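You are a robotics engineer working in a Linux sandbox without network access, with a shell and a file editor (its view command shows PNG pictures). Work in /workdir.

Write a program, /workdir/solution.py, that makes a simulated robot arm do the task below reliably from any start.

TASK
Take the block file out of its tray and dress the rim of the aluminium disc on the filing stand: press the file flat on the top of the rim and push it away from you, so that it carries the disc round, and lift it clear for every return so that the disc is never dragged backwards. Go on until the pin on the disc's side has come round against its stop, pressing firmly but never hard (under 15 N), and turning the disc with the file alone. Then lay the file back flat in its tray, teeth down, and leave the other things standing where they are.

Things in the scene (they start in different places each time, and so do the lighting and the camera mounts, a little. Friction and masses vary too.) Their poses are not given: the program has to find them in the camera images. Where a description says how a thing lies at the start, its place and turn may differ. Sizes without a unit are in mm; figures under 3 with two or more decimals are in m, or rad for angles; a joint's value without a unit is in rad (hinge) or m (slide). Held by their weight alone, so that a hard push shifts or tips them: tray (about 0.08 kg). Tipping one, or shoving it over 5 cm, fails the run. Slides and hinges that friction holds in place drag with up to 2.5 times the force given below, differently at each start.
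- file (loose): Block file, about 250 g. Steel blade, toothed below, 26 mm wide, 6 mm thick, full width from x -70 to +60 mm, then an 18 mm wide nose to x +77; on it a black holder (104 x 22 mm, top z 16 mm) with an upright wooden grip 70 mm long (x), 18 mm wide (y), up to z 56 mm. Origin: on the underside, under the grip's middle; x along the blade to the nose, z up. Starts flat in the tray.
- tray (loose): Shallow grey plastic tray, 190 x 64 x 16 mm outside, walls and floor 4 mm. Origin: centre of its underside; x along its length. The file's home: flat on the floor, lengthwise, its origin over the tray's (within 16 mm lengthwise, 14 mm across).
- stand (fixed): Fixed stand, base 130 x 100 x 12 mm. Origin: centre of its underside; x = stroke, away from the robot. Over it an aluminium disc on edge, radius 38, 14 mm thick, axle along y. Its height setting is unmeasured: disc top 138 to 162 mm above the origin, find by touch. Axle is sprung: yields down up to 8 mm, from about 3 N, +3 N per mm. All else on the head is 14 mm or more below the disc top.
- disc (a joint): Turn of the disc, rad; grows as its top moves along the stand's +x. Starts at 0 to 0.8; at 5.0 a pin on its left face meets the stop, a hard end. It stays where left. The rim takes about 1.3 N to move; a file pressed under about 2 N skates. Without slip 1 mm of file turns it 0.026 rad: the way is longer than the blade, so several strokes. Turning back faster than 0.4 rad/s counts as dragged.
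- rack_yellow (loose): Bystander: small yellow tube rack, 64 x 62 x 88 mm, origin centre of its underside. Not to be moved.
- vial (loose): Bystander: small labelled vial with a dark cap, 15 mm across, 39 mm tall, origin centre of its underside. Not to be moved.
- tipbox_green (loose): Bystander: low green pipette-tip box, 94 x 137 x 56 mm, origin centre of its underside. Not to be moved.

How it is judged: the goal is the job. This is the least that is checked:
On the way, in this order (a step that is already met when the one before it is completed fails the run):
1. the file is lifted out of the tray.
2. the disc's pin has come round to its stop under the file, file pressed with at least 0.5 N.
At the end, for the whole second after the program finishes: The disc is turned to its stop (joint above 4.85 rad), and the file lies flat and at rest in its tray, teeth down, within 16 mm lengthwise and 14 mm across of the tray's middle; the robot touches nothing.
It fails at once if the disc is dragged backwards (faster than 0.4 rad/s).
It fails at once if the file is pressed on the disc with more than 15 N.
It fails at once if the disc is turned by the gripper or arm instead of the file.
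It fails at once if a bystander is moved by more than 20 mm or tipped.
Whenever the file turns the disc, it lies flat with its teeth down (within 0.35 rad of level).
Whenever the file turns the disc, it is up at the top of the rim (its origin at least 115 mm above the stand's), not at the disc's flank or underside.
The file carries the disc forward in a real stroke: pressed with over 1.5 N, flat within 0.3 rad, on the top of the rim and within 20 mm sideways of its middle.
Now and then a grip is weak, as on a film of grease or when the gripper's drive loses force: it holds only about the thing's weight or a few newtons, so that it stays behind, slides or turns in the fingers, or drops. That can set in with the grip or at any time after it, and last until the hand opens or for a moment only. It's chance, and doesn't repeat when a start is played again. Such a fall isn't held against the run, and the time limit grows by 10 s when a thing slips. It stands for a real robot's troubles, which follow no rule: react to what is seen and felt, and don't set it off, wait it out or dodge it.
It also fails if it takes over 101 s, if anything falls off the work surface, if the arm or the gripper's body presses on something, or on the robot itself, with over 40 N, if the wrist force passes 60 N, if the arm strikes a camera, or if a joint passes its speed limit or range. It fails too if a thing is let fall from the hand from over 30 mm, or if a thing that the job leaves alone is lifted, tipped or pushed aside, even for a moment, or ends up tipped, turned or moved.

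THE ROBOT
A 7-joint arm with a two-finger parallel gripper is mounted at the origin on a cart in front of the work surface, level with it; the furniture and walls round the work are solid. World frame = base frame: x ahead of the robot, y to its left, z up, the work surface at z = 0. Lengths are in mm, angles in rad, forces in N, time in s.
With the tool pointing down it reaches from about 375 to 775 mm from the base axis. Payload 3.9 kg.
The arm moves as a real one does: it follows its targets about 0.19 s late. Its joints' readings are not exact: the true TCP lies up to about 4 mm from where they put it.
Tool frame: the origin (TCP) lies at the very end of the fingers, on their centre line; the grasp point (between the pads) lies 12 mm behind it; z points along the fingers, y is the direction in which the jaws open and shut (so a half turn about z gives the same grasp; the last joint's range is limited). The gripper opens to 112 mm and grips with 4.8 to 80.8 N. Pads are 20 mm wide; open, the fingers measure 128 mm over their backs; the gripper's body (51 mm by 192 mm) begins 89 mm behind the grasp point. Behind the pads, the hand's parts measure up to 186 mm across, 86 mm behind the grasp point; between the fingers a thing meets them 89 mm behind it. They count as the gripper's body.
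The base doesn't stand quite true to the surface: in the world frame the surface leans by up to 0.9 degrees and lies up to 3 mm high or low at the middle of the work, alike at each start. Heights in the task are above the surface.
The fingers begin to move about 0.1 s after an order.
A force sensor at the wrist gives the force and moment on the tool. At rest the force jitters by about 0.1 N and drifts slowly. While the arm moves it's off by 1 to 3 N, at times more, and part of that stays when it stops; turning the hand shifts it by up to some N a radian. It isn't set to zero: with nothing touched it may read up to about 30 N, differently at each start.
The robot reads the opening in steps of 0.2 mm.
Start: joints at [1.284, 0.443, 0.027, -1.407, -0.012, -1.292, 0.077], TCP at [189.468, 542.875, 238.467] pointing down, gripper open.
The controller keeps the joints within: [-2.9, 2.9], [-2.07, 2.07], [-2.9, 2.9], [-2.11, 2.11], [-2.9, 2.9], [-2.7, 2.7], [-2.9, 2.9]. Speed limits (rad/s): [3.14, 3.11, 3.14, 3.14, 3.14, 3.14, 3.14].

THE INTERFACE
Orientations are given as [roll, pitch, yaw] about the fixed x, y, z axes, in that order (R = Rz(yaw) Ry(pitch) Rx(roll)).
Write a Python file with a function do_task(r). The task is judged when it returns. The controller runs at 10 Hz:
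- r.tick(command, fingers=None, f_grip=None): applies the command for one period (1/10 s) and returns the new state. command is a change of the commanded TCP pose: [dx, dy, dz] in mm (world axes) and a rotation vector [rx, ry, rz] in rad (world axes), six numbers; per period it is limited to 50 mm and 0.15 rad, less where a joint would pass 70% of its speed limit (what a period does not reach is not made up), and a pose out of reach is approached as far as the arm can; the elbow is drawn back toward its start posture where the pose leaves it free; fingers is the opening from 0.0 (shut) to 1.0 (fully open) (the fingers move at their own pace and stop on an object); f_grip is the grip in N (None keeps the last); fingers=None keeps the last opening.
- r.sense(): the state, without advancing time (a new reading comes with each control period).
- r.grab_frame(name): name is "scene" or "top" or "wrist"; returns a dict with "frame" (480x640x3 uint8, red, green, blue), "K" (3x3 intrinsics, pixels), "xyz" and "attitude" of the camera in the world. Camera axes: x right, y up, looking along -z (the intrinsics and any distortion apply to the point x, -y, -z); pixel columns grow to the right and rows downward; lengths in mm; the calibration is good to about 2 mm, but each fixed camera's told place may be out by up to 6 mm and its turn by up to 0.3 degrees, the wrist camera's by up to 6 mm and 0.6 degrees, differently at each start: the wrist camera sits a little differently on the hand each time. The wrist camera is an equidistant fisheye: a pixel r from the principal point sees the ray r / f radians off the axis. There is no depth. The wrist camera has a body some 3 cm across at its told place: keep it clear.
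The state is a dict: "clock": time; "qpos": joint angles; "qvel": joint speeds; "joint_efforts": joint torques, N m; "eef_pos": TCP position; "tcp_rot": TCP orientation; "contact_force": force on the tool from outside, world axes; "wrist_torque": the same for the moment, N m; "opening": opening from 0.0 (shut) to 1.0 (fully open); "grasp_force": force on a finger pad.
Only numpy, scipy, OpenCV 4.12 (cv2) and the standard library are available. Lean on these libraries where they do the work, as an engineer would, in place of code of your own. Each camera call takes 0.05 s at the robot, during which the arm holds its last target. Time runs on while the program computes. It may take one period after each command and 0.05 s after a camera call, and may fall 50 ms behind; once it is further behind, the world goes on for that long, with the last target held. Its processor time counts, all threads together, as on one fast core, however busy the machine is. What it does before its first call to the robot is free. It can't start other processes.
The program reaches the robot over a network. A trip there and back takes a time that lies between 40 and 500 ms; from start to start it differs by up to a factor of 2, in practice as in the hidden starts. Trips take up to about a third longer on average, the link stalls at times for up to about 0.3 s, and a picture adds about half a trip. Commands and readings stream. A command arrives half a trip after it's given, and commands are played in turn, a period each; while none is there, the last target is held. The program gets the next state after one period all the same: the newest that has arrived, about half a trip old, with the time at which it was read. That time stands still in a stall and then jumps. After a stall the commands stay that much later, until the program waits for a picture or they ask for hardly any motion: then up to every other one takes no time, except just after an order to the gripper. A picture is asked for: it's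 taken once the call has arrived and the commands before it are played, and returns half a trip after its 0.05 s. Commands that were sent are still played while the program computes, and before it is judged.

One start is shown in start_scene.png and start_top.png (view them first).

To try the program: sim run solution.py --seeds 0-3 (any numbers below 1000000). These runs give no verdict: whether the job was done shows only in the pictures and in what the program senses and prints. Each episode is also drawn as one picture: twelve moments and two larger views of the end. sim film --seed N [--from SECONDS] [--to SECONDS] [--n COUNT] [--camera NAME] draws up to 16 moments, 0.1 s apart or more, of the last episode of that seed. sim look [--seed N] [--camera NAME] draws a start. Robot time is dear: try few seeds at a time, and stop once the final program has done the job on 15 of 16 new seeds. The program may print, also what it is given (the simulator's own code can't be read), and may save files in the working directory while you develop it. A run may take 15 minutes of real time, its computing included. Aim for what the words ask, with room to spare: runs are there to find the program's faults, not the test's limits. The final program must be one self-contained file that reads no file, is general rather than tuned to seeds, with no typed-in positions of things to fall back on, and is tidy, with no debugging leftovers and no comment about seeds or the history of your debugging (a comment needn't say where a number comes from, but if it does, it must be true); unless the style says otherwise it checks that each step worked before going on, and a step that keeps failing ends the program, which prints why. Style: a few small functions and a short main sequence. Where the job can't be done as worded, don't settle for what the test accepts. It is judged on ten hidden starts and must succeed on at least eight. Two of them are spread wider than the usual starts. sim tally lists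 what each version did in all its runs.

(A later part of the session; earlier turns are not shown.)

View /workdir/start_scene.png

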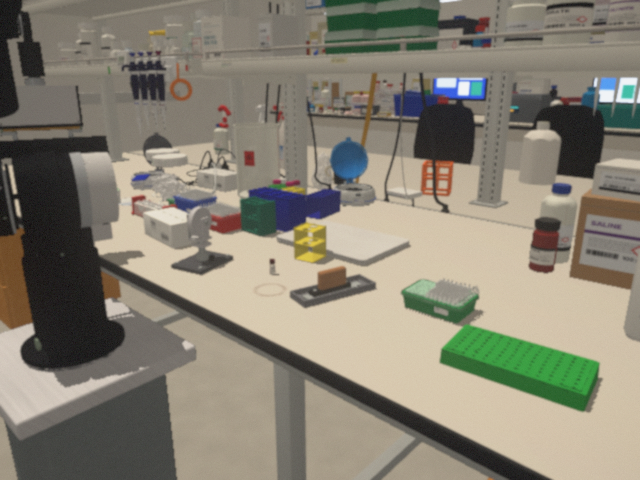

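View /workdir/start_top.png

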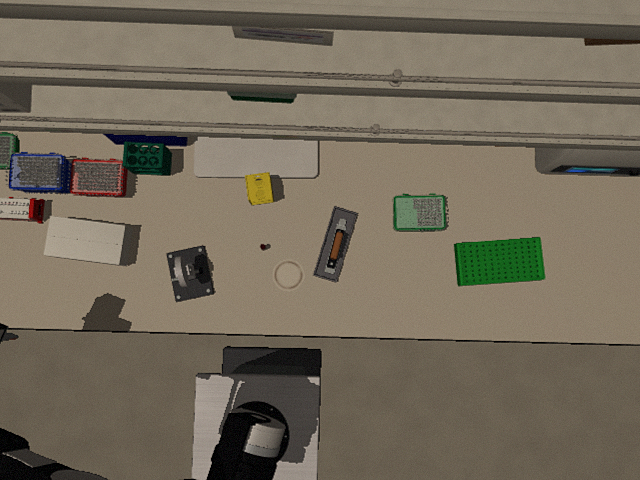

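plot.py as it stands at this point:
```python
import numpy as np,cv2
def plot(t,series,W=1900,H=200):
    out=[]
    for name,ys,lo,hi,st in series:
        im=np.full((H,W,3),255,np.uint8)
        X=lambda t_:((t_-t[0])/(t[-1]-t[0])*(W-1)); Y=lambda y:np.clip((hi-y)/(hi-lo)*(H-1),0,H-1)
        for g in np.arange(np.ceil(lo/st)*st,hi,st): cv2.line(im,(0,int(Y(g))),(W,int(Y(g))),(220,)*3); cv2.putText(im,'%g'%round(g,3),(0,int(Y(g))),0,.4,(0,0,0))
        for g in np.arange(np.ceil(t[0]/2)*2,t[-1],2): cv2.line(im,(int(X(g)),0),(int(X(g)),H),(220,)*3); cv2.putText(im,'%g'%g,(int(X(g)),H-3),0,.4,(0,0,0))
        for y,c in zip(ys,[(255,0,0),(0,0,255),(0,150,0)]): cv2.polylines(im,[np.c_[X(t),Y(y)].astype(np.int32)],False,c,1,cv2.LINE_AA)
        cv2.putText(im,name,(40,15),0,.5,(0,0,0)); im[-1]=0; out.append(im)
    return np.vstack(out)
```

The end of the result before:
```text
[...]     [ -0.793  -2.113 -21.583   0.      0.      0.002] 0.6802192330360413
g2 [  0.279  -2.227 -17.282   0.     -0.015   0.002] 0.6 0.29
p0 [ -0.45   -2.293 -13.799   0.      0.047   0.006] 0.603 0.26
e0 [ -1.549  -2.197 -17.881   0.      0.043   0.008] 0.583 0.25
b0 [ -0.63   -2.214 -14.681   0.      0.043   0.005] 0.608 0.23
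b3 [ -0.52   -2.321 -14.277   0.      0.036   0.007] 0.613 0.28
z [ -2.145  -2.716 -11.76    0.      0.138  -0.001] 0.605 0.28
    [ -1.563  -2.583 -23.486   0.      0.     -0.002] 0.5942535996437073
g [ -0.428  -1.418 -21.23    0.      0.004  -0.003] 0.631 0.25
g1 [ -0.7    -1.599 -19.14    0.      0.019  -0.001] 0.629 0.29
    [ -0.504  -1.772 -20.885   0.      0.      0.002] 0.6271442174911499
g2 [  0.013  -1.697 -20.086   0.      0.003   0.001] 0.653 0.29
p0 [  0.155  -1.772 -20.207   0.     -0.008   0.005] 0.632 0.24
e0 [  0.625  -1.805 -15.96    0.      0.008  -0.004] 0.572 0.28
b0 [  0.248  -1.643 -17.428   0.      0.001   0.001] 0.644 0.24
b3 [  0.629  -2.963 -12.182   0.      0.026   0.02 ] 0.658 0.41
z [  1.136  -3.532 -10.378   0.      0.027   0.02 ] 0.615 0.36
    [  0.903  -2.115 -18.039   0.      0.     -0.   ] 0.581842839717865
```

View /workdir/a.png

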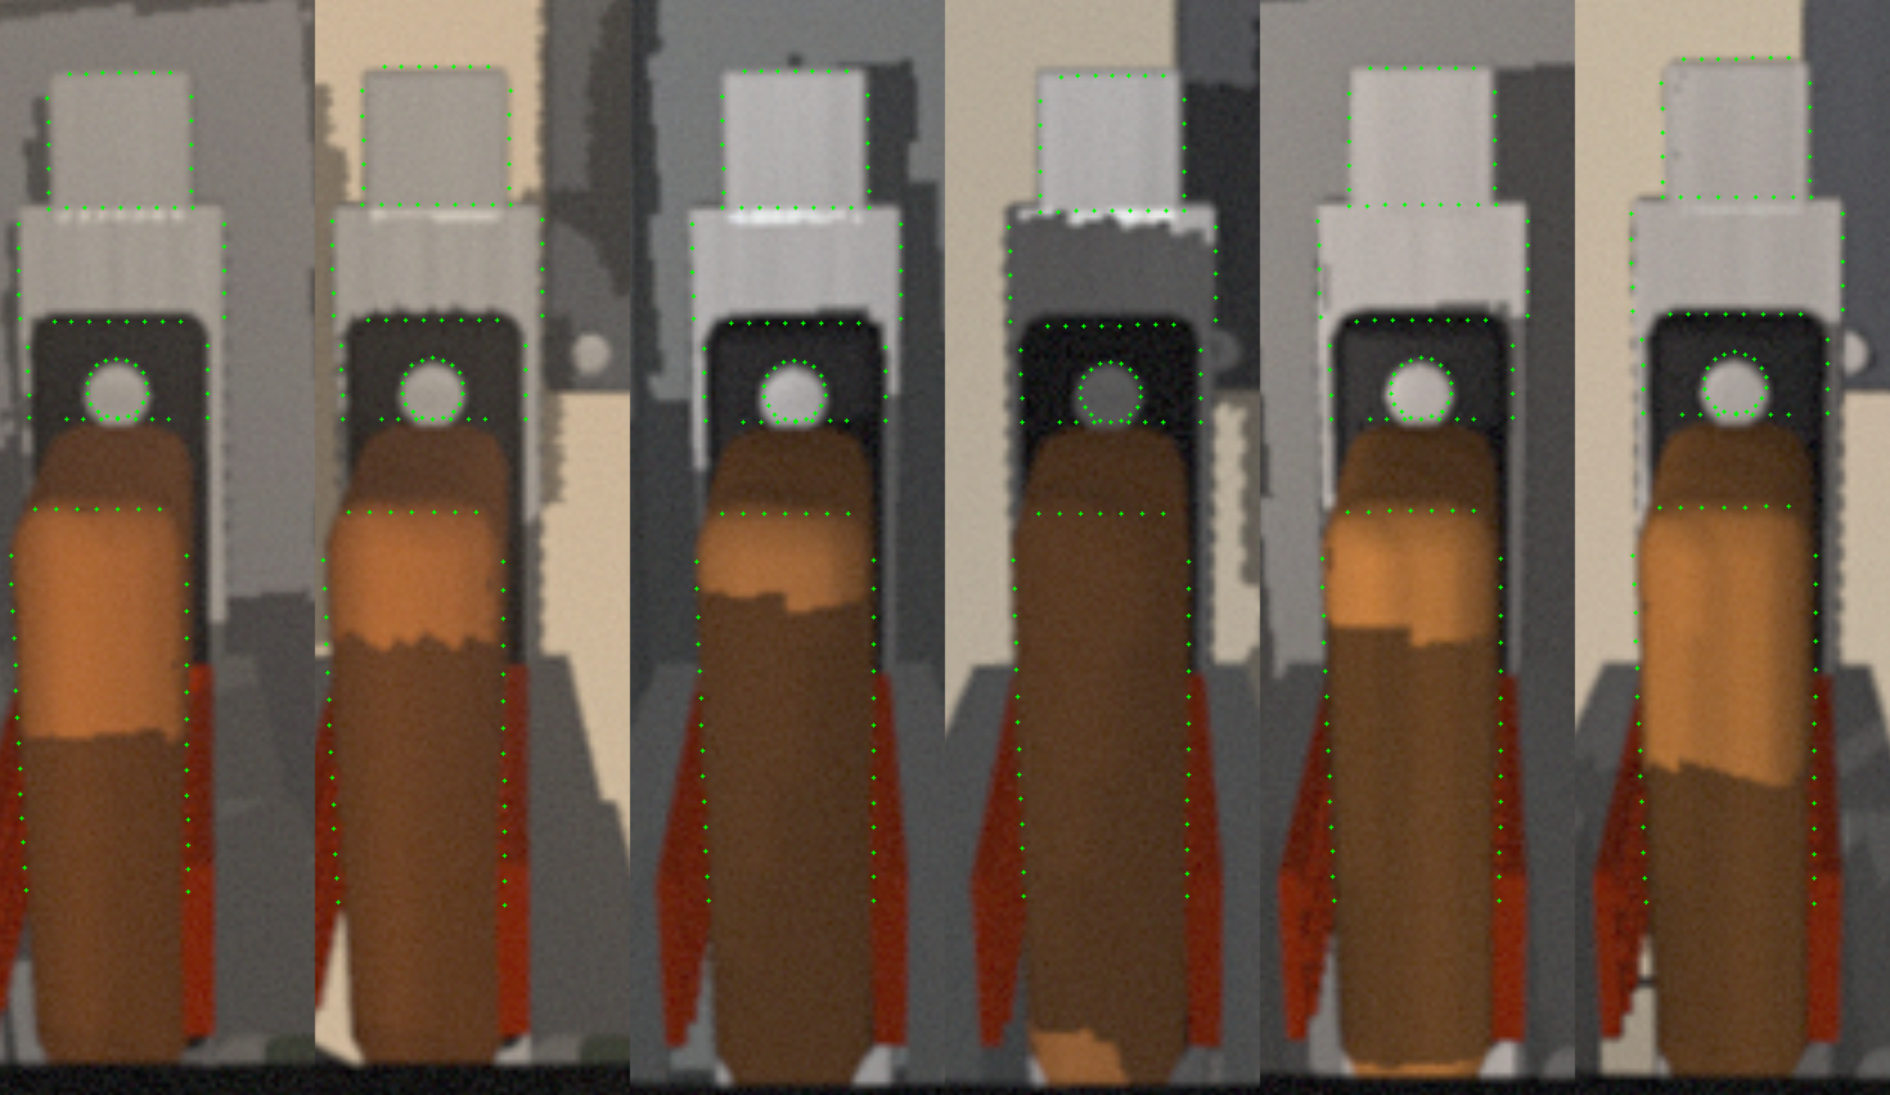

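```bash
cd /workdir; cat > solution.py <<'E'
"""Dress the rim of the disc with the block file, then lay the file back in its tray.

A pose is (x, y, z, roll, pitch, yaw) in mm and rad. The hand's frame lies at the TCP with x towards
the wrist camera and z up the fingers, so a level hand and a flat file both have no roll and no pitch.
"""
import cv2
import numpy as np
from scipy.optimize import differential_evolution
from scipy.spatial.transform import Rotation as Rot

UP = np.array([0.0, 0.0, 1.0])
GRIP_HEIGHT = 22      # fingertips above the file's underside
CLEAR = 190           # nothing in the work area reaches this height
AJAR = 0.45           # opening that goes round the grip
GENTLE, FIRM = 15, 75  # grip while the file rests on something, and while it is carried
PRESS = 9             # force of the file on the rim
HALF_STROKE = 44
RIM_WAY = 190         # rim travel for the disc's whole range


class Failure(Exception):
    """The job cannot go on; the message says why."""


class Slip(Exception):
    """The file is not in the fingers as it should be."""


def along(yaw):
    return np.array([np.cos(yaw), np.sin(yaw), 0.0])


def turn(pose):
    return Rot.from_euler("xyz", pose[..., 3:])


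def wrap(angle, period=2 * np.pi):
    return (angle + period / 2) % period - period / 2


def outward(yaw, place, period=np.pi):
    """The yaw, give or take whole periods, that points most nearly away from the robot."""
    bearing = np.arctan2(place[1], place[0])
    return bearing + wrap(yaw - bearing, period)


def over(pose, z, ahead=0.0):
    """The level pose at height z over a point on a thing's x axis."""
    x, y, _ = pose[:3] + ahead * along(pose[5])
    return np.array([x, y, z, 0, 0, pose[5]])


# ---------------------------------------------------------------- vision

class View:
    """A picture and the pose of the camera that took it."""

    def __init__(self, shot, fisheye):
        self.rgb = cv2.GaussianBlur(shot["frame"].astype(np.float32), (0, 0), 0.7) + 4
        self.focal, self.centre = shot["K"][0][0], np.array(shot["K"])[:2, 2]
        self.pos = np.array(shot["xyz"], float)
        self.axes = Rot.from_euler("xyz", shot["attitude"]).as_matrix() * [1, -1, -1]
        self.fisheye = fisheye

    def project(self, points):
        c = (points - self.pos) @ self.axes
        off = np.hypot(c[..., :1], c[..., 1:2]) + 1e-9
        scale = np.arctan2(off, c[..., 2:]) / off if self.fisheye else 1 / c[..., 2:]
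        return (c[..., :2] * scale * self.focal + self.centre).astype(np.float32)

    def sample(self, image, points):
        return cv2.remap(image, self.project(points), None, cv2.INTER_LINEAR, borderMode=cv2.BORDER_REPLICATE)

    def plane(self, xs, ys, z):
        """A grid of points on a level plane, and the colours seen there."""
        grid = np.stack(np.meshgrid(xs, ys, [z], indexing="ij"), axis=-1)[:, :, 0]
        return grid, self.sample(self.rgb, grid)


def end(x, width, z):
    """Pairs of points on either side of an edge that runs across a thing."""
    return [[(x - 1, y, z), (x + 1, y, z)] for y in np.linspace(-0.35, 0.35, 4 + width // 4) * width]


def sides(x0, x1, width, z):
    """The same for two edges that run along it."""
    return [[(x, y - 1, z), (x, y + 1, z)] for y in (-width / 2, width / 2) for x in np.arange(x0, x1, 3.0)]


def screw(x, y, z, radius):
    """The same for a round screw head."""
    return [[(x, y, z) + along(t) * (radius + d) for d in (-1.1, 1.1)] for t in np.arange(0, 2 * np.pi, 0.35)]


def rectangle(length, width, z):
    return end(-length / 2, width, z) + end(length / 2, width, z) + sides(4 - length / 2, length / 2 - 3, width, z)


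STAND = np.array(rectangle(130, 100, 12) + 2 * [p for x in (-55, 55) for y in (-40, 40) for p in screw(x, y, 13, 4.7)])
TRAY = np.array(rectangle(190, 64, 16))
FILE_FRONT = (2 * end(77, 18, 6) + sides(62, 76, 18, 6) + end(60, 26, 6) + sides(48, 60, 26, 6)
              + end(47.5, 22, 15.5) + sides(35, 45, 22, 14) + screw(39, 0, 17, 3.8))
FILE_REAR = end(-70, 26, 6) + sides(-68, -57, 26, 6) + end(-56.5, 22, 15.5) + sides(-54, -38, 22, 14) + screw(-48.5, 0, 17, 3.8)
FILE = np.array(FILE_FRONT + FILE_REAR + rectangle(69, 18, 53))
FILE_HELD = np.array(FILE_FRONT + end(34.3, 18, 16) + end(34, 18, 53) + sides(-20, 31, 18, 52))


def fit(view, model, guess, spans):
    """The pose within spans of a guess at which a model's edges best match the picture, and how well (0 to 1)."""
    image = view.rgb / (cv2.blur(view.rgb, (15, 15)) + 10)
    free = np.flatnonzero(spans)

    def cost(offsets):
        poses = np.tile(np.array(guess, float), (offsets.shape[1], 1))
        poses[:, free] += offsets.T
        points = model.reshape(-1, 3) @ turn(poses).as_matrix().transpose(0, 2, 1) + poses[:, None, :3]
        seen = view.sample(image, points)
        contrast = np.linalg.norm(seen[:, ::2] - seen[:, 1::2], axis=2)
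        return -(contrast / (contrast + 0.4)).mean(axis=1)

    best = differential_evolution(cost, [(-spans[i], spans[i]) for i in free], popsize=30, maxiter=70, tol=0.003,
                                  seed=0, polish=False, vectorized=True, updating="deferred")
    pose = np.array(guess, float)
    pose[free] += best.x
    return pose, -best.fun


def bench(view, z):
    """The work area as seen on a level plane, in colours relative to the bench top."""
    grid, rgb = view.plane(np.arange(220, 800, 2.5), np.arange(-520, 520, 2.5), z)
    return grid, rgb / np.median(rgb[30:-30, 80:-80], axis=(0, 1))


def spot_stand(view):
    """Rough pose of the stand: a dark grey plate with a bright screw in each corner."""
    grid, rgb = bench(view, 12)
    light = np.clip(2 * rgb.max(axis=2) - rgb.min(axis=2), 0.3, 0.9)
    u, v = np.mgrid[-35:36, -35:36] * 2.5
    found = []
    for yaw in np.arange(-np.pi / 2, np.pi / 2, 0.05):
        x, y = abs(u * np.cos(yaw) + v * np.sin(yaw)), abs(v * np.cos(yaw) - u * np.sin(yaw))
        edge, heads = np.maximum(x - 65, y - 50), np.hypot(x - 55, y - 40) < 4.5
        border, plate = (edge > 1) & (edge < 10), (edge < -1) & (edge > -20) & ~heads
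        score = cv2.filter2D(light, -1, border / border.sum() + heads / heads.sum() - 2 * plate / plate.sum())
        x, y, _ = grid.reshape(-1, 3)[score.argmax()]
        found.append((score.max(), x, y, outward(yaw, (x, y))))
    _, x, y, yaw = max(found)
    return np.array([x, y, 0, 0, 0, yaw])


def spot_file(view):
    """Rough pose of the file from its wooden grip, or None."""
    grid, rgb = bench(view, 50)
    red, green, blue = rgb.transpose(2, 0, 1)
    hue = (green - blue) / np.maximum(red - blue, 1e-3)
    wood = (red - blue > 0.45 * rgb.mean(axis=2)) & (hue > 0.15) & (hue < 0.6) & (red > 0.22)
    count, labels = cv2.connectedComponents(cv2.morphologyEx(wood.astype(np.uint8), cv2.MORPH_OPEN, np.ones((3, 3))))
    for points in sorted((grid[labels == i][:, :2] for i in range(1, count)), key=len, reverse=True):
        middle = points.mean(axis=0)
        axis = np.linalg.svd(points - middle, full_matrices=False)[2][0]
        if 45 < np.ptp(points @ axis) < 95:
            return np.array([*middle, 4, 0, 0, outward(np.arctan2(axis[1], axis[0]), middle)])
    return None


def camera_place(view):
    """The wrist camera's place on the hand, corrected by where it sees the tips of the open fingers' red pads."""
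    tips = []
    for side in (-1, 1):
        grid, rgb = view.plane(np.arange(-15, 22, 0.25), side * np.arange(44, 76, 0.25), 0)
        pad = grid[rgb[..., 0] > 1.55 * rgb[..., 1]]
        if len(pad) < 300:
            raise Failure("the wrist camera does not see the finger pads")
        tips.append([np.percentile(pad[:, 0], 99), side * np.percentile(abs(pad[:, 1]), 1), 0])
    scale = 116.6 / (tips[1][1] - tips[0][1])
    return [5.2, 0, 0] + scale * (view.pos - np.mean(tips, axis=0))


# ---------------------------------------------------------------- robot

class Robot:
    """Keeps the hand's commanded pose, the newest state and the wrist camera's mount."""

    def __init__(self, r):
        self.r, self.state = r, r.sense()
        hand = Rot.from_euler("xyz", self.state["tcp_rot"]) * Rot.from_euler("x", np.pi)
        self.pose = np.r_[self.tcp, hand.as_euler("xyz")]
        view = View(r.grab_frame("wrist"), True)
        view.pos, view.axes = hand.inv().apply(view.pos - self.tcp), hand.inv().as_matrix() @ view.axes
        self.mount = camera_place(view), view.axes
        self.mount_error = view.axes.T @ (self.mount[0] - view.pos)

    @property
    def tcp(self):
        return np.array(self.state["eef_pos"])

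    @property
    def force(self):
        return np.array(self.state["contact_force"])

    @property
    def gap(self):
        return 112 * self.state["opening"]

    def step(self, pose, **gripper):
        change = np.r_[pose[:3] - self.pose[:3], (turn(pose) * turn(self.pose).inv()).as_rotvec()]
        self.state, self.pose = self.r.tick(change, **gripper), pose

    def nudge(self, shift):
        self.step(self.pose + np.r_[shift, 0, 0, 0])

    def wait(self, ticks, **gripper):
        for _ in range(ticks):
            self.step(self.pose, **gripper)

    def move(self, pose, speed=300, **gripper):
        """A smooth straight move."""
        start, change = self.pose, pose - self.pose
        way, angle = np.linalg.norm(change[:3]), np.linalg.norm(change[3:])
        ticks = int(10 * max(1.5 * way / speed, np.sqrt(6 * way / 900), 1.3 * angle)) + 1
        for t in np.arange(1, ticks + 1) / ticks:
            self.step(start + change * t * t * (3 - 2 * t), **gripper)

    def travel(self, pose, height):
        """Up to a height, across, and down to a pose."""
        height = max(height, pose[2])
        for via in (self.pose, pose):
            self.move(np.r_[via[:2], height, via[3:]])
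        self.move(pose)

    def rest(self):
        """Wait until the arm has caught up, and return the force that it reads then."""
        for _ in range(15):
            self.wait(1)
            if np.linalg.norm(self.tcp - self.pose[:3]) < 2 and np.abs(self.state["qvel"]).max() < 0.02:
                break
        forces = [self.force]
        for _ in range(2):
            self.wait(1)
            forces.append(self.force)
        return np.mean(forces, axis=0)

    def look(self):
        """A wrist picture in the world frame."""
        self.rest()
        view = View(self.r.grab_frame("wrist"), True)
        view.pos += view.axes @ self.mount_error
        return view

    def look_at_hand(self):
        """A wrist picture in the hand's frame."""
        view = View(self.r.grab_frame("wrist"), True)
        view.pos, view.axes = self.mount
        return view

    def touch(self, floor, zero, speed):
        """Sink until something pushes back and return that height, or None on reaching the floor.

        The target never leads the last reading by much, so a stalled link cannot build up force.
        """
        for _ in range(200):
            if self.force[2] - zero[2] > 1.8:
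                return self.tcp[2]
            if self.tcp[2] < floor:
                break
            room = self.pose[2] - (self.tcp[2] - 0.8 - 0.35 * speed)
            self.nudge(-UP * np.clip(room, 0, 0.1 * speed))
        return None


# ---------------------------------------------------------------- the file in the hand

def held_pose(view):
    """The file's pose in the hand's frame."""
    return fit(view, FILE_HELD, [0, 0, -GRIP_HEIGHT - 8, 0, 0, 0], [30, 3, 20, 0, 0.5, 0.015])[0]


def marks(view, held):
    """Where the nose and the front screw of the held file lie in the picture."""
    return view.project(turn(held).apply([(77, 0, 6), (39, 0, 17)]) + held[:3])


def check_grip(robot, seat):
    """Raise Slip unless the file is still where it was seated."""
    if robot.gap < 14:
        raise Slip("the file is out of the fingers")
    view = robot.look_at_hand()
    held = held_pose(view)
    print("  held", held.round(3), (marks(view, held) - marks(view, seat)).round(1).ravel())
    if np.abs(marks(view, held) - marks(view, seat)).max() > 4:
        raise Slip("the file has moved in the fingers")


def pick(robot, file):
    """Grip the file, lift it and return its pose in the hand."""
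    robot.move(over(file, file[2] + 75), fingers=AJAR)
    robot.move(over(file, file[2] + GRIP_HEIGHT), speed=90)
    robot.rest()
    robot.wait(6, fingers=0.0, f_grip=GENTLE)
    seat = held_pose(robot.look_at_hand())
    print("  seat", seat.round(3), robot.gap)
    if not 16.5 < robot.gap < 19.5:
        raise Slip("the fingers did not close on the wooden grip")
    robot.move(over(file, robot.pose[2] + 6), speed=30)
    robot.wait(2)
    robot.move(over(file, robot.pose[2] + 20), speed=80, f_grip=FIRM)
    robot.rest()
    check_grip(robot, seat)
    return seat


def lay_down(robot, tray):
    """Put the file, however it sits in the fingers, on the tray's floor and let go."""
    held = held_pose(robot.look_at_hand())
    hand = Rot.from_euler("xyz", [0, -held[4], tray[5]])
    goal = np.r_[tray[:3] + 4 * UP - hand.apply(held[:3] * [1, 0, 1]), 0, -held[4], tray[5]]
    print("  lay", held.round(3))
    lift = np.array([0, 0, 1.0, 0, 0, 0])
    far = np.linalg.norm(goal[:2] - robot.pose[:2]) > 40
    robot.travel(goal + 30 * lift, CLEAR - held[2] + 77 * abs(np.sin(held[4])) if far else robot.pose[2])
    robot.move(goal + 12 * lift, speed=60)
    zero = robot.rest()
    robot.wait(1, f_grip=GENTLE)
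    if robot.gap > 14:
        print("  touch", robot.touch(max(goal[2] - 18, tray[2] + 18), zero, speed=9), goal[2])
    robot.move(np.r_[robot.pose[:2], robot.tcp[2], robot.pose[3:]], fingers=AJAR)
    robot.wait(5)
    robot.move(robot.pose + 50 * lift, speed=120)


# ---------------------------------------------------------------- filing

def stroke(robot, stand, top, zero, record):
    """Push the file across the rim at a steady force, then lift it off while it still moves forward.

    Appends (distance, drag) to the record for every period of firm contact.
    """
    ahead = along(stand[5])
    robot.nudge(UP * (top - 1.0 - robot.pose[2]))
    light, trouble = 0, None
    for speed in [0.5, 1, 1.7] + [2.5] * int((2 * HALF_STROKE - 8) / 2.5):
        before = robot.tcp
        force = robot.force - zero
        light = light + 1 if force[2] < 4 else 0
        if light > 6 or force[2] > 13 or not -5 < robot.pose[2] - top < 3:
            trouble = "the file does not bear evenly on the rim"
            break
        robot.nudge(speed * ahead + UP * np.clip(0.04 * (force[2] - PRESS), -0.12, 0.3))
        moved, force = (robot.tcp - before) @ ahead, robot.force - zero
        if moved > 1 and force[2] > PRESS - 2.5:
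            record.append((moved, -force @ ahead))
    for rise in (0.7, 1, 1.3, 1.5, 2, 2):
        robot.nudge(1.5 * ahead + rise * UP)
    robot.wait(2)
    if trouble:
        raise Slip(trouble)


def at_stop(record):
    """True once the file has gone further than the disc can turn and skates, with more drag than the turning rim had."""
    if len(record) < 20:
        return False
    way, drag = np.cumsum([moved for moved, _ in record]), np.array([drag for _, drag in record])
    rolling, now = np.median(drag[way < 0.7 * RIM_WAY]), np.percentile(drag[-9:], 25)
    print("  way", way[-1].round(), rolling.round(2), now.round(2))
    return way[-1] > 1.12 * RIM_WAY and now > rolling + 0.5


def find_rim(robot, stand, seat):
    """The TCP height at which the file meets the rim, felt under the grip, where the touch cannot turn the file."""
    robot.travel(over(stand, stand[2] + GRIP_HEIGHT + 168), CLEAR + GRIP_HEIGHT)
    check_grip(robot, seat)
    top = robot.touch(stand[2] + GRIP_HEIGHT + 129, robot.rest(), speed=4.5)
    if top is None:
        raise Slip("the file did not meet the rim")
    robot.move(over(stand, top + 6), speed=12)
    return top


def dress(robot, stand, seat, record):
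    """Stroke until the disc is at its stop; False if it never gets there."""
    top = find_rim(robot, stand, seat)
    for _ in range(6):
        robot.move(over(stand, top + 7, -HALF_STROKE), speed=150)
        robot.move(over(stand, top + 4, -HALF_STROKE))
        check_grip(robot, seat)
        zero = robot.rest()
        expected, top = top, robot.touch(top - 4, zero, speed=4)
        print("  top", expected, top)
        if top is None or abs(top - expected) > 4:
            robot.move(over(robot.pose, expected + 8), speed=12)
            raise Slip("the file does not meet the rim where it did before")
        stroke(robot, stand, top, zero, record)
        if at_stop(record):
            return True
    return False


# ---------------------------------------------------------------- the job

def measure_stand(robot, rough):
    for _ in range(2):
        robot.travel(over(rough, 225, -60), robot.pose[2])
        stand, match = fit(robot.look(), STAND, rough, [20, 20, 12, 0, 0, 0.15])
        print("  stand", stand.round(3), match)
        if match > 0.42:
            return stand
        rough = spot_stand(View(robot.r.grab_frame("top"), False))
    raise Failure("the stand was not found")


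def measure_file(robot, rough, height):
    """Look down on the file; returns its pose and the picture."""
    robot.travel(over(rough, 115, -65), height)
    view = robot.look()
    file, match = fit(view, FILE, rough, [18, 18, 12, 0, 0, 0.15])
    print("  file", file.round(3), match)
    if match < 0.42:
        raise Failure("the file was not found")
    return file, view


def measure_tray(view, rough):
    tray, match = fit(view, TRAY, rough, [22, 18, 0, 0, 0, 0.2])
    print("  tray", tray.round(3), match)
    if match < 0.3:
        raise Failure("the tray was not found")
    return tray


def is_home(file, tray):
    x, y, z = turn(tray).inv().apply(file[:3] - tray[:3])
    return abs(x) < 11 and abs(y) < 10 and z < 10 and abs(wrap(file[5] - tray[5], np.pi)) < 0.12


def work(r):
    robot = Robot(r)
    top_view = View(r.grab_frame("top"), False)
    file = spot_file(top_view)
    if file is None:
        raise Failure("the file was not found")
    stand = measure_stand(robot, spot_stand(top_view))
    file, view = measure_file(robot, file, CLEAR)
    tray = measure_tray(view, file - [0, 0, 4, 0, 0, 0])
    record, dressed = [], None
    for _ in range(5):
        try:
            seat = pick(robot, file)
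            if dressed is None:
                dressed = dress(robot, stand, seat, record)
        except Slip as slip:
            print("Gripping again:", slip)
        if robot.gap < 14:
            raise Failure("dropped")
        lay_down(robot, tray)
        file, view = measure_file(robot, tray + [0, 0, 4, 0, 0, 0], robot.pose[2])
        tray = measure_tray(view, tray)
        if dressed is not None and is_home(file, tray):
            if not dressed:
                raise Failure("the disc was never felt to reach its stop")
            return
    raise Failure("the file keeps slipping")


def do_task(r):
    try:
        work(r)
        print("The disc is at its stop and the file is back in its tray.")
    except Failure as failure:
        print("Stopped:", failure)
E
cat > harness.py <<'E'
import pickle, numpy as np
np.set_printoptions(suppress=True,linewidth=150)
class Tap:
    def __init__(s,r): s.r=r; s.log=[]; s.shots=[]; s.cmd=np.array(r.sense()['eef_pos'])
    def sense(s): return s.r.sense()
    def tick(s,c,**k):
        k=INJECT(s,k); st=s.r.tick(c,**k); s.cmd=s.cmd+c[:3]; s.log.append(dict(st,cmd=s.cmd)); return st
    def grab_frame(s,n):
        f=s.r.grab_frame(n); s.shots.append(dict(f,name=n,s=s.r.sense())); return f
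INJECT=lambda s,k:k
_task=do_task
def do_task(r):
    t=Tap(r)
    try: _task(t)
    finally:
        top=[f for f in t.shots if f['name']=='top'][0]; key=int(abs(top['xyz'][0]*1000))%100000
        print('key',key,'t',r.sense()['clock']); pickle.dump((t.shots,t.log),open('/workdir/d/t%d.pkl'%key,'wb'))
E
cat > v11.py <<'E'
from plot import *
import sys,pickle
O=[]
for key in sys.argv[1:]:
    F,L=pickle.load(open('d/t%s.pkl'%key,'rb'))
    A=lambda k:np.array([l[k] for l in L]); f=A('contact_force');i0=np.argmax(A('grasp_force')>1)-5
    yaw=A('tcp_rot')[:,2];d=np.c_[np.cos(yaw),np.sin(yaw),0*yaw]; f=f-f[i0]+[0,0,2.5];s=slice(i0,None)
    O.append(plot(A('clock')[s],[(key+' Fz,Fx,grasp/10',[f[s,2],-(f*d).sum(1)[s],A('grasp_force')[s]/10],-4,18,2)],H=240))
cv2.imwrite('a.png',np.vstack(O))
E
cat > v12.py <<'E'
from solution import *
import glob,pickle
np.set_printoptions(suppress=True,precision=3)
for fn in sorted(glob.glob('d/p*.pkl')):
    p=pickle.load(open(fn,'rb'))
    class R:
        def sense(s): return p['s']
        def grab_frame(s,n): return p[n]
    v=View(p['top'],False);print(spot_stand(v),spot_file(v),Robot(R()).mount_error)
E
python3 v12.py; cat solution.py harness.py > dev.py; sim run dev.py --seeds 0-3
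```

```text
[515.    175.      0.      0.      0.      0.279] [ 499.094 -111.263    4.       0.       0.      -0.057] [-1.266 -2.759 -3.943]
[ 422.5   -242.5      0.       0.       0.      -0.221] [522.205 123.455   4.      0.      0.     -0.059] [-1.356 -2.682 -1.314]
[447.5   200.      0.      0.      0.      0.479] [ 405.559 -145.321    4.       0.       0.       0.11 ] [0.079 0.41  1.212]
[532.5   207.5     0.      0.      0.      0.579] [ 402.893 -199.843    4.       0.       0.      -0.099] [ 4.161 -1.959 -1.121]
[440.    130.      0.      0.      0.      0.179] [ 469.067 -111.295    4.       0.       0.      -0.261] [-1.627  5.428 -2.203]
[ 475.    -112.5      0.       0.       0.      -0.071] [474.784  92.184   4.      0.      0.     -0.136] [-1.717 -0.597  2.617]
[ 437.5   -120.       0.       0.       0.      -0.421] [418.476 255.893   4.      0.      0.     -0.148] [-0.141  2.509 -5.217]
[ 535.    -147.5      0.       0.       0.      -0.321] [451.098  35.833   4.      0.      0.     -0.189] [ 1.363 -0.166  0.212]
seed 0: ran (62.63 s, 1.65 s of it while the program computed)
  peaks (forces smoothed over 0.04 s; joint_speed as a share of its limit): {'wrist_N': 9.02, 'joint_speed': 0.24}
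  printed:
      stand [ 419.259 -240.121    1.572    0.       0.      -0.202] 0.6325072646141052
      file [518.055 128.332   4.63    0.      0.     -0.057] 0.58316969871521
      tray [519.427 123.753   0.63    0.      0.     -0.075] 0.4629887640476227
      seat [ -0.103  -1.078 -20.471   0.      0.005   0.012] 17.99593220338983
      held [ -0.134  -0.928 -19.109   0.      0.014   0.007] [ 0.3 -0.  -0.   0.2]
      held [ -0.554  -0.876 -19.465   0.      0.03    0.008] [ 0.2  0.6 -0.1  0.1]
      held [ -0.177  -1.005 -18.291   0.      0.03    0.011] [-0.  -0.1 -0.1 -0.1]
      top 178.35719891530354 178.14581865892205
      way 72.0 3.24 2.87
      held [ -0.108  -0.994 -18.76    0.      0.02    0.011] [-0.1 -0.1 -0.2  0. ]
      top 178.14581865892205 178.244707050761
      way 146.0 3.23 2.78
      held [ -0.242  -0.979 -18.158   0.      0.033   0.011] [-0.1  0.  -0.2 -0.1]
      top 178.244707050761 178.21339324184376
      way 218.0 3.23 4.46
      lay [ -0.885  -0.968 -19.894   0.      0.043   0.008]
      touch 29.83064589170899 24.54339555672284
      file [520.565 125.595   4.412   0.      0.     -0.073] 0.5670257806777954
      tray [519.337 123.185   0.63    0.      0.     -0.087] 0.4663848280906677
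    The disc is at its stop and the file is back in its tray.
    key 40878 t 61.2917
seed 1: ran (62.33 s, 1.73 s of it while the program computed)
  peaks (forces smoothed over 0.04 s; joint_speed as a share of its limit): {'wrist_N': 23.75, 'joint_speed': 0.16}
  printed:
      stand [534.029 203.395  -1.763   0.      0.      0.588] 0.553135097026825
      file [ 408.46  -207.502    6.092    0.       0.      -0.074] 0.48634031414985657
      tray [ 403.828 -204.654    2.092    0.       0.      -0.036] 0.4477500319480896
      seat [  0.14   -0.394 -20.722   0.      0.002  -0.002] 17.99593220338983
      held [ -0.028  -0.199 -21.147   0.      0.003   0.   ] [-0.6  0.3 -0.4  0.1]
      held [  0.761  -0.656 -16.652   0.      0.007   0.001] [-0.3 -1.  -0.1  0.2]
      held [  0.44   -0.425 -17.156   0.      0.013  -0.007] [ 0.5 -0.5  0.1  0.4]
      top 171.90855364966296 171.55357068293304
      way 70.0 3.68 3.66
      held [  0.2    -0.291 -18.652   0.      0.011  -0.008] [ 0.6 -0.1  0.1  0.3]
      top 171.55357068293304 171.40579911019822
      way 143.0 3.6 3.38
      held [  0.507  -0.504 -18.963   0.     -0.001  -0.002] [ 0.  -0.6  0.   0.2]
      top 171.40579911019822 171.5150534145707
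      way 216.0 3.6 4.65
      lay [  0.814  -0.733 -15.465   0.      0.009  -0.003]
      touch 28.35038526781143 21.548388926903208
      file [ 403.409 -203.702    5.844    0.       0.      -0.038] 0.5022906064987183
      tray [ 403.688 -204.96     2.092    0.       0.      -0.036] 0.4594211280345917
    The disc is at its stop and the file is back in its tray.
    key 40659 t 60.9667
seed 2: ran (65.15 s, 1.96 s of it while the program computed)
  peaks (forces smoothed over 0.04 s; joint_speed as a share of its limit): {'wrist_N': 20.06, 'joint_speed': 0.16}
  printed:
      stand [508.22  174.669  -0.972   0.      0.      0.308] 0.616963803768158
      file [ 495.034 -111.691    7.926    0.       0.      -0.056] 0.5714777708053589
      tray [ 492.162 -112.837    3.926    0.       0.      -0.029] 0.43592020869255066
      seat [ -0.023  -0.393 -20.983   0.      0.011  -0.004] 17.99593220338983
      held [  0.025  -0.45  -20.23    0.      0.013  -0.005] [ 0.1 -0.1  0.1  0.1]
      held [ -0.788   0.108 -29.768   0.      0.     -0.011] [ 0.5  1.   0.1 -1.5]
      held [ -0.201  -0.33  -25.127   0.      0.013   0.   ] [-0.5  0.1 -0.2 -1.4]
      top 185.38344349895158 185.4994857040979
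      way 71.0 2.95 2.57
      held [ -0.136  -0.336 -25.571   0.      0.008   0.001] [-0.6  0.  -0.2 -1.5]
      top 185.4994857040979 185.50988733025605
      way 143.0 2.88 2.38
      held [ -0.138  -0.263 -24.875   0.      0.011  -0.001] [-0.5  0.  -0.3 -1.3]
      top 185.50988733025605 185.4642908049955
      way 210.0 2.88 4.57
      held [ -0.156  -0.263 -25.218   0.      0.01   -0.001] [-0.5  0.  -0.2 -1.4]
      top 185.4642908049955 185.42636131875517
      way 283.0 2.88 4.9
      lay [  1.394  -0.456 -18.366   0.      0.016  -0.009]
      touch 33.540122966142185 26.267278667900243
      file [ 491.399 -113.134    6.295    0.       0.      -0.033] 0.5840604901313782
      tray [ 492.276 -113.03     3.926    0.       0.      -0.027] 0.431094229221344
    The disc is at its stop and the file is back in its tray.
    key 26900 t 63.8083
seed 3: ran (72.31 s, 1.76 s of it while the program computed)
  peaks (forces smoothed over 0.04 s; joint_speed as a share of its limit): {'wrist_N': 16.89, 'joint_speed': 0.17}
  printed:
      stand [446.486 209.07   -3.257   0.      0.      0.464] 0.6230100393295288
      file [ 406.747 -137.673    5.246    0.       0.       0.115] 0.511397123336792
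      tray [ 410.104 -134.407    1.246    0.       0.       0.077] 0.47035378217697144
      seat [ -0.499  -0.488 -22.892   0.      0.011   0.007] 17.99593220338983
      held [ -0.068  -0.506 -23.411   0.     -0.012   0.002] [ 0.6 -0.5  0.4  0.1]
      held [ -0.432  -0.508 -24.145   0.     -0.004   0.004] [0.5 0.  0.3 0.1]
      held [ -0.114  -0.538 -18.547   0.      0.024   0.005] [ 0.2 -0.7 -0.   0.3]
      top 160.7900566509883 160.7100660401571
      way 69.0 3.52 3.2
      held [  0.087  -0.586 -21.865   0.     -0.014   0.007] [-0.  -0.7  0.   0.5]
      top 160.7100660401571 160.80499551101815
      way 133.0 3.49 3.12
      held [ -0.082  -0.616 -22.209   0.     -0.008   0.005] [ 0.3 -0.5  0.3  0.4]
      top 160.80499551101815 160.82132807361864
      way 199.0 3.49 5.29
      held [ -0.065  -0.5   -23.116   0.     -0.017   0.004] [ 0.3 -0.4  0.2  0.4]
      top 160.82132807361864 160.67906050691624
      way 271.0 3.49 5.52
      lay [ -0.508  -0.478 -21.023   0.      0.021   0.005]
      touch 29.03056705342366 26.274310523656734
      file [ 410.527 -133.155    4.19     0.       0.       0.075] 0.5061957836151123
      tray [ 416.288 -134.105    1.246    0.       0.       0.078] 0.47644636034965515
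    The disc is at its stop and the file is back in its tray.
    key 42155 t 70.95
seed 0 drawn, picture: /workdir/pics/film_17_0.png
seed 1 drawn, picture: /workdir/pics/film_17_1.png
seed 2 drawn, picture: /workdir/pics/film_17_2.png
seed 3 drawn, picture: /workdir/pics/film_17_3.png
4 run
```

```bash
cd /workdir; python3 v11.py 40878 40659 26900 42155
```

View /workdir/a.png

View /workdir/pics/film_17_3.png

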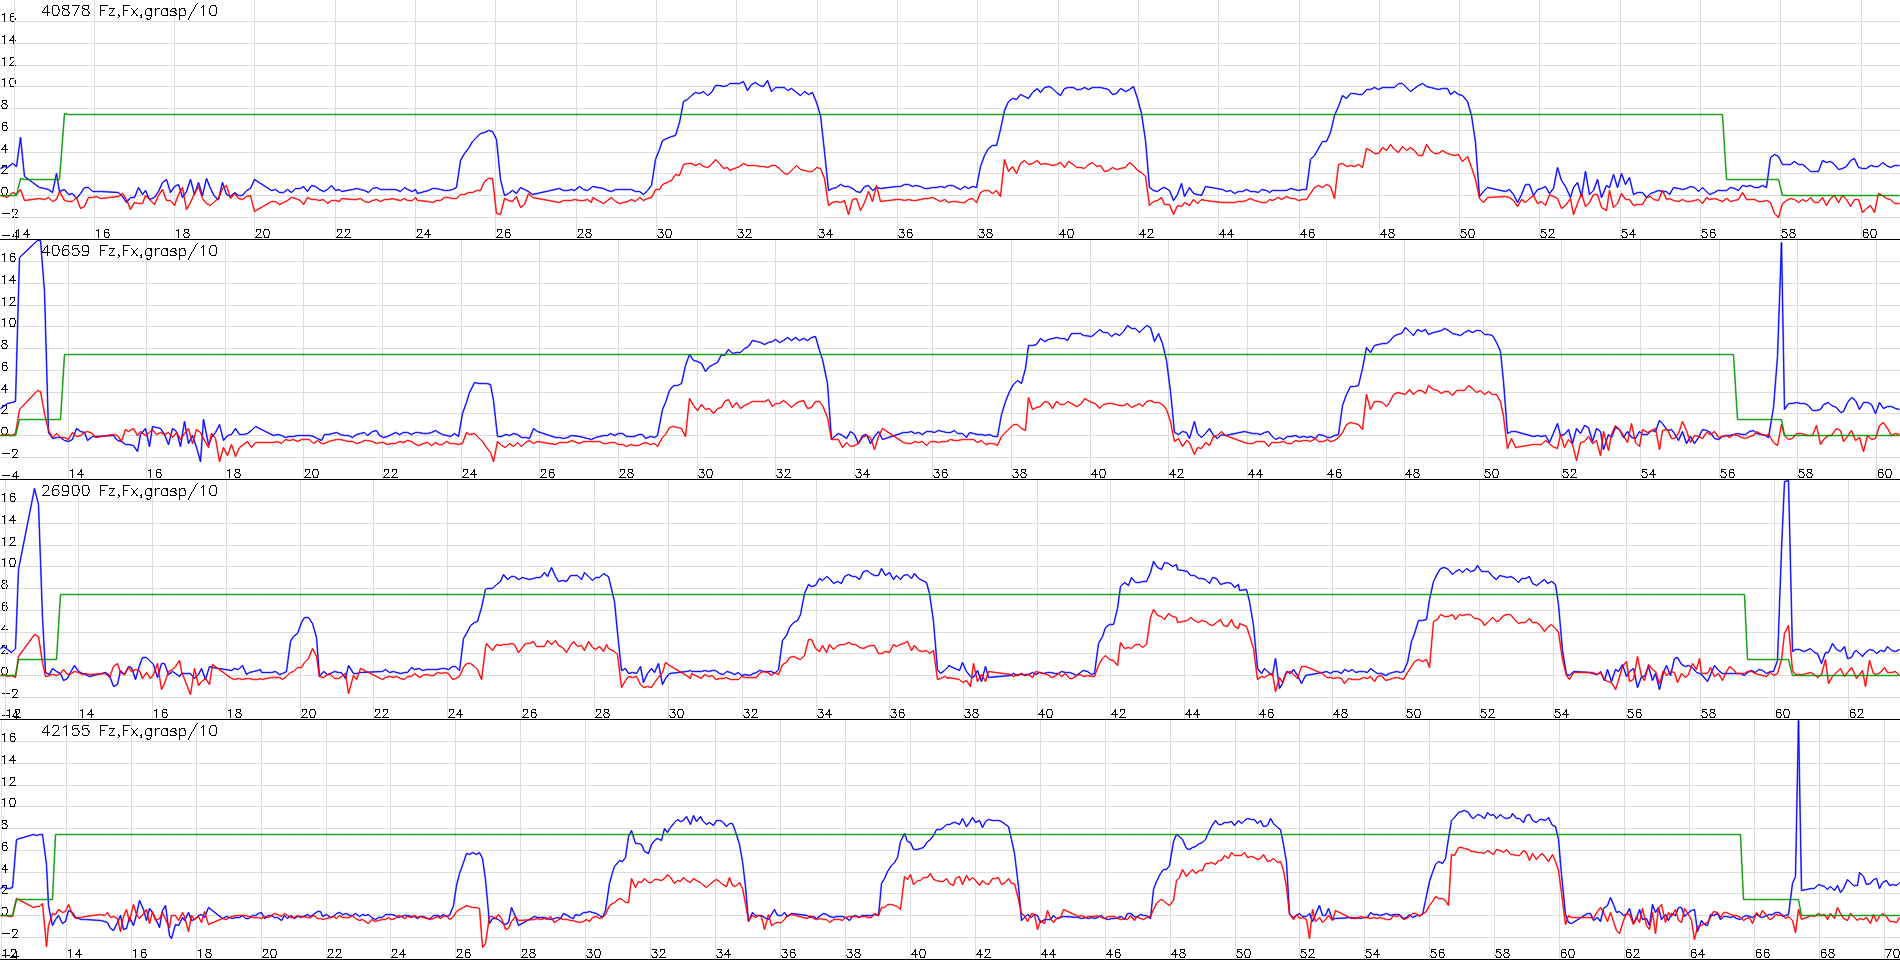

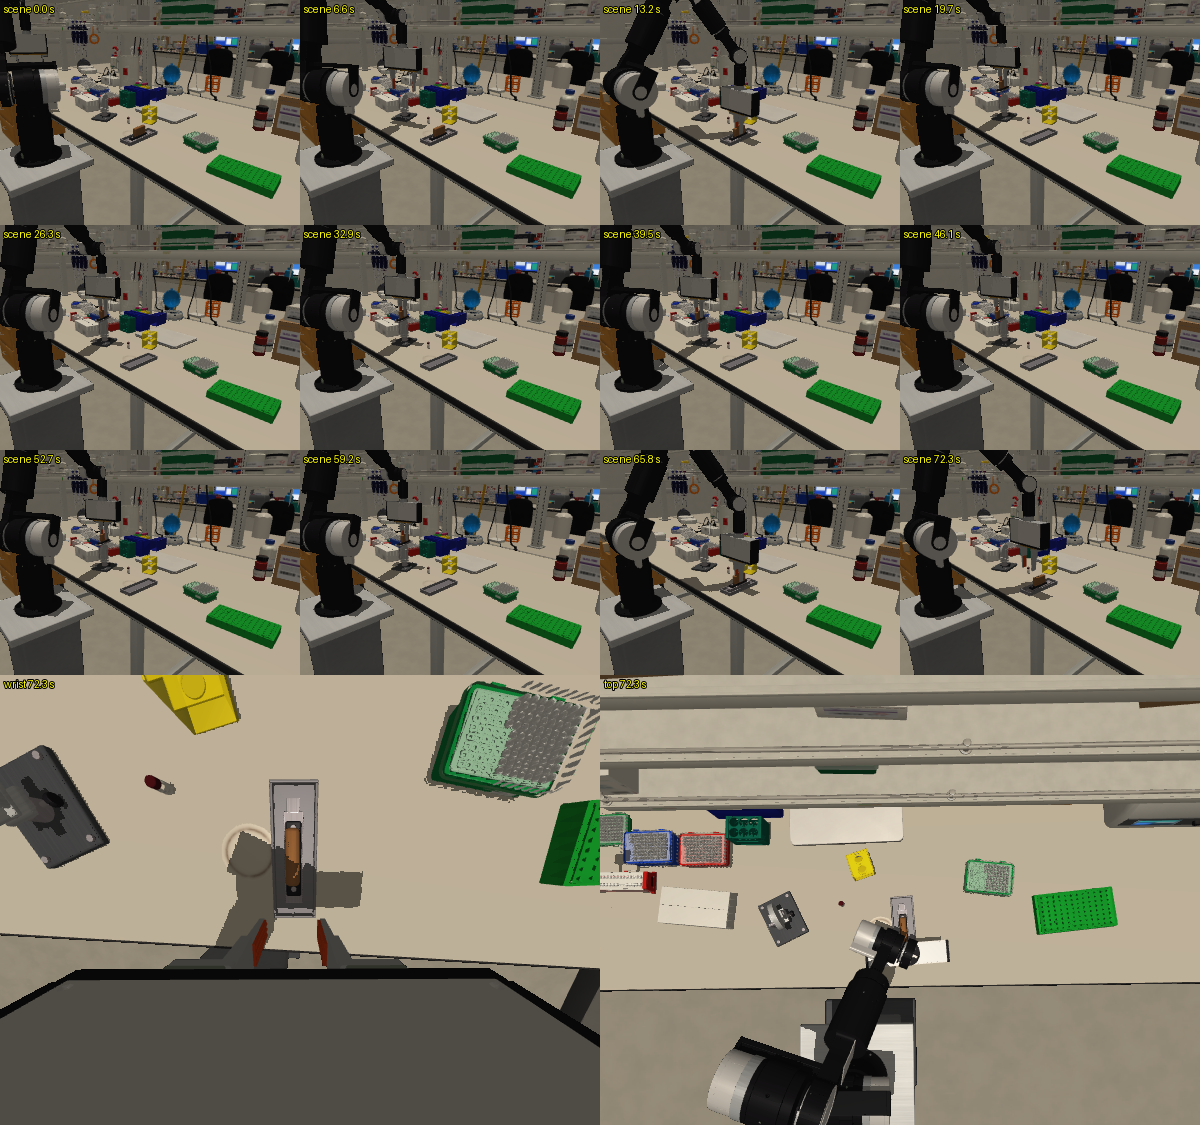

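```bash
cd /workdir; cat > v13.py <<'E'
from solution import *
import solution,pickle,copy
np.set_printoptions(suppress=True,precision=3)
def draw(v,model,pose,im,c=(0,255,0)):
    for u in v.project(turn(pose).apply(model.mean(1))+pose[:3]): cv2.circle(im,tuple(((u+.5)*3).astype(int)),1,c,-1)
def robot(F):
    class R:
        def sense(s): return F[0]['s']
        def grab_frame(s,n): return F[0]
    return Robot(R())
if __name__=='__main__':
  O=[]
  for key in (40878,40659,26900,42155):
    F,L=pickle.load(open('d/t%s.pkl'%key,'rb'));rb=robot(F)
    for f in (F[3],F[-1]):
        v=View(f,True);v.pos+=v.axes@rb.mount_error;s=f['s'];g=over(np.r_[s['eef_pos'],0,0,s['tcp_rot'][2]],4,65)
        file,m=fit(v,FILE,g,[18,18,12,0,0,.15]);im=cv2.resize(f['frame'][...,::-1],None,fx=3,fy=3);draw(v,FILE,file,im)
        t,m=fit(v,TRAY,file-[0,0,4,0,0,0],[22,18,0,0,0,.2])
        v.rgb=100*(v.rgb/v.rgb.mean(2,keepdims=True))**5
        t2,m2=fit(v,TRAY,file-[0,0,4,0,0,0],[22,18,6,0,0,.2]);print(file,t,m,t2,m2);draw(v,TRAY,t2,im,(0,0,255));draw(v,TRAY,t,im)
        O.append(im[120:950,740:1120])
  cv2.imwrite('a.png',np.vstack([np.hstack(O[:4]),np.hstack(O[4:])]))
E
python3 v13.py
```

View /workdir/a.png

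```text
[518.119 128.372   4.589   0.      0.     -0.057] [519.391 123.733   0.589   0.      0.     -0.076] 0.46190115809440613 [519.485 124.138   0.423   0.      0.     -0.071] 0.4681553244590759
[520.519 125.605   4.023   0.      0.     -0.074] [519.256 123.201   0.023   0.      0.     -0.087] 0.46287357807159424 [519.421 124.262   0.378   0.      0.     -0.072] 0.4687047302722931
[ 408.541 -207.511    6.067    0.       0.      -0.073] [ 403.858 -204.691    2.067    0.       0.      -0.037] 0.44732195138931274 [ 403.835 -204.922    1.836    0.       0.      -0.038] 0.4759291708469391
[ 403.457 -203.706    5.562    0.       0.      -0.038] [ 403.661 -204.963    1.562    0.       0.      -0.037] 0.44644150137901306 [ 403.694 -205.244    2.063    0.       0.      -0.039] 0.4796020984649658
[ 495.084 -111.693    7.636    0.       0.      -0.057] [ 492.08  -112.809    3.636    0.       0.      -0.028] 0.43651270866394043 [ 492.134 -109.674    1.759    0.       0.      -0.029] 0.4194827675819397
[ 491.45  -112.366    5.545    0.       0.      -0.033] [ 488.767 -109.44     1.545    0.       0.      -0.023] 0.4290311932563782 [ 492.302 -109.802    1.674    0.       0.      -0.03 ] 0.4199567139148712
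[ 406.765 -137.63     5.       0.       0.       0.114] [ 410.116 -134.429    1.       0.       0.       0.077] 0.4683331251144409 [ 413.159 -134.128    1.279    0.       0.       0.077] 0.4561271071434021
[ 410.52  -133.147    4.169    0.       0.       0.077] [ 416.372 -134.104    0.169    0.       0.       0.078] 0.46257564425468445 [ 413.095 -134.25     1.49     0.       0.       0.076] 0.45512473583221436
```

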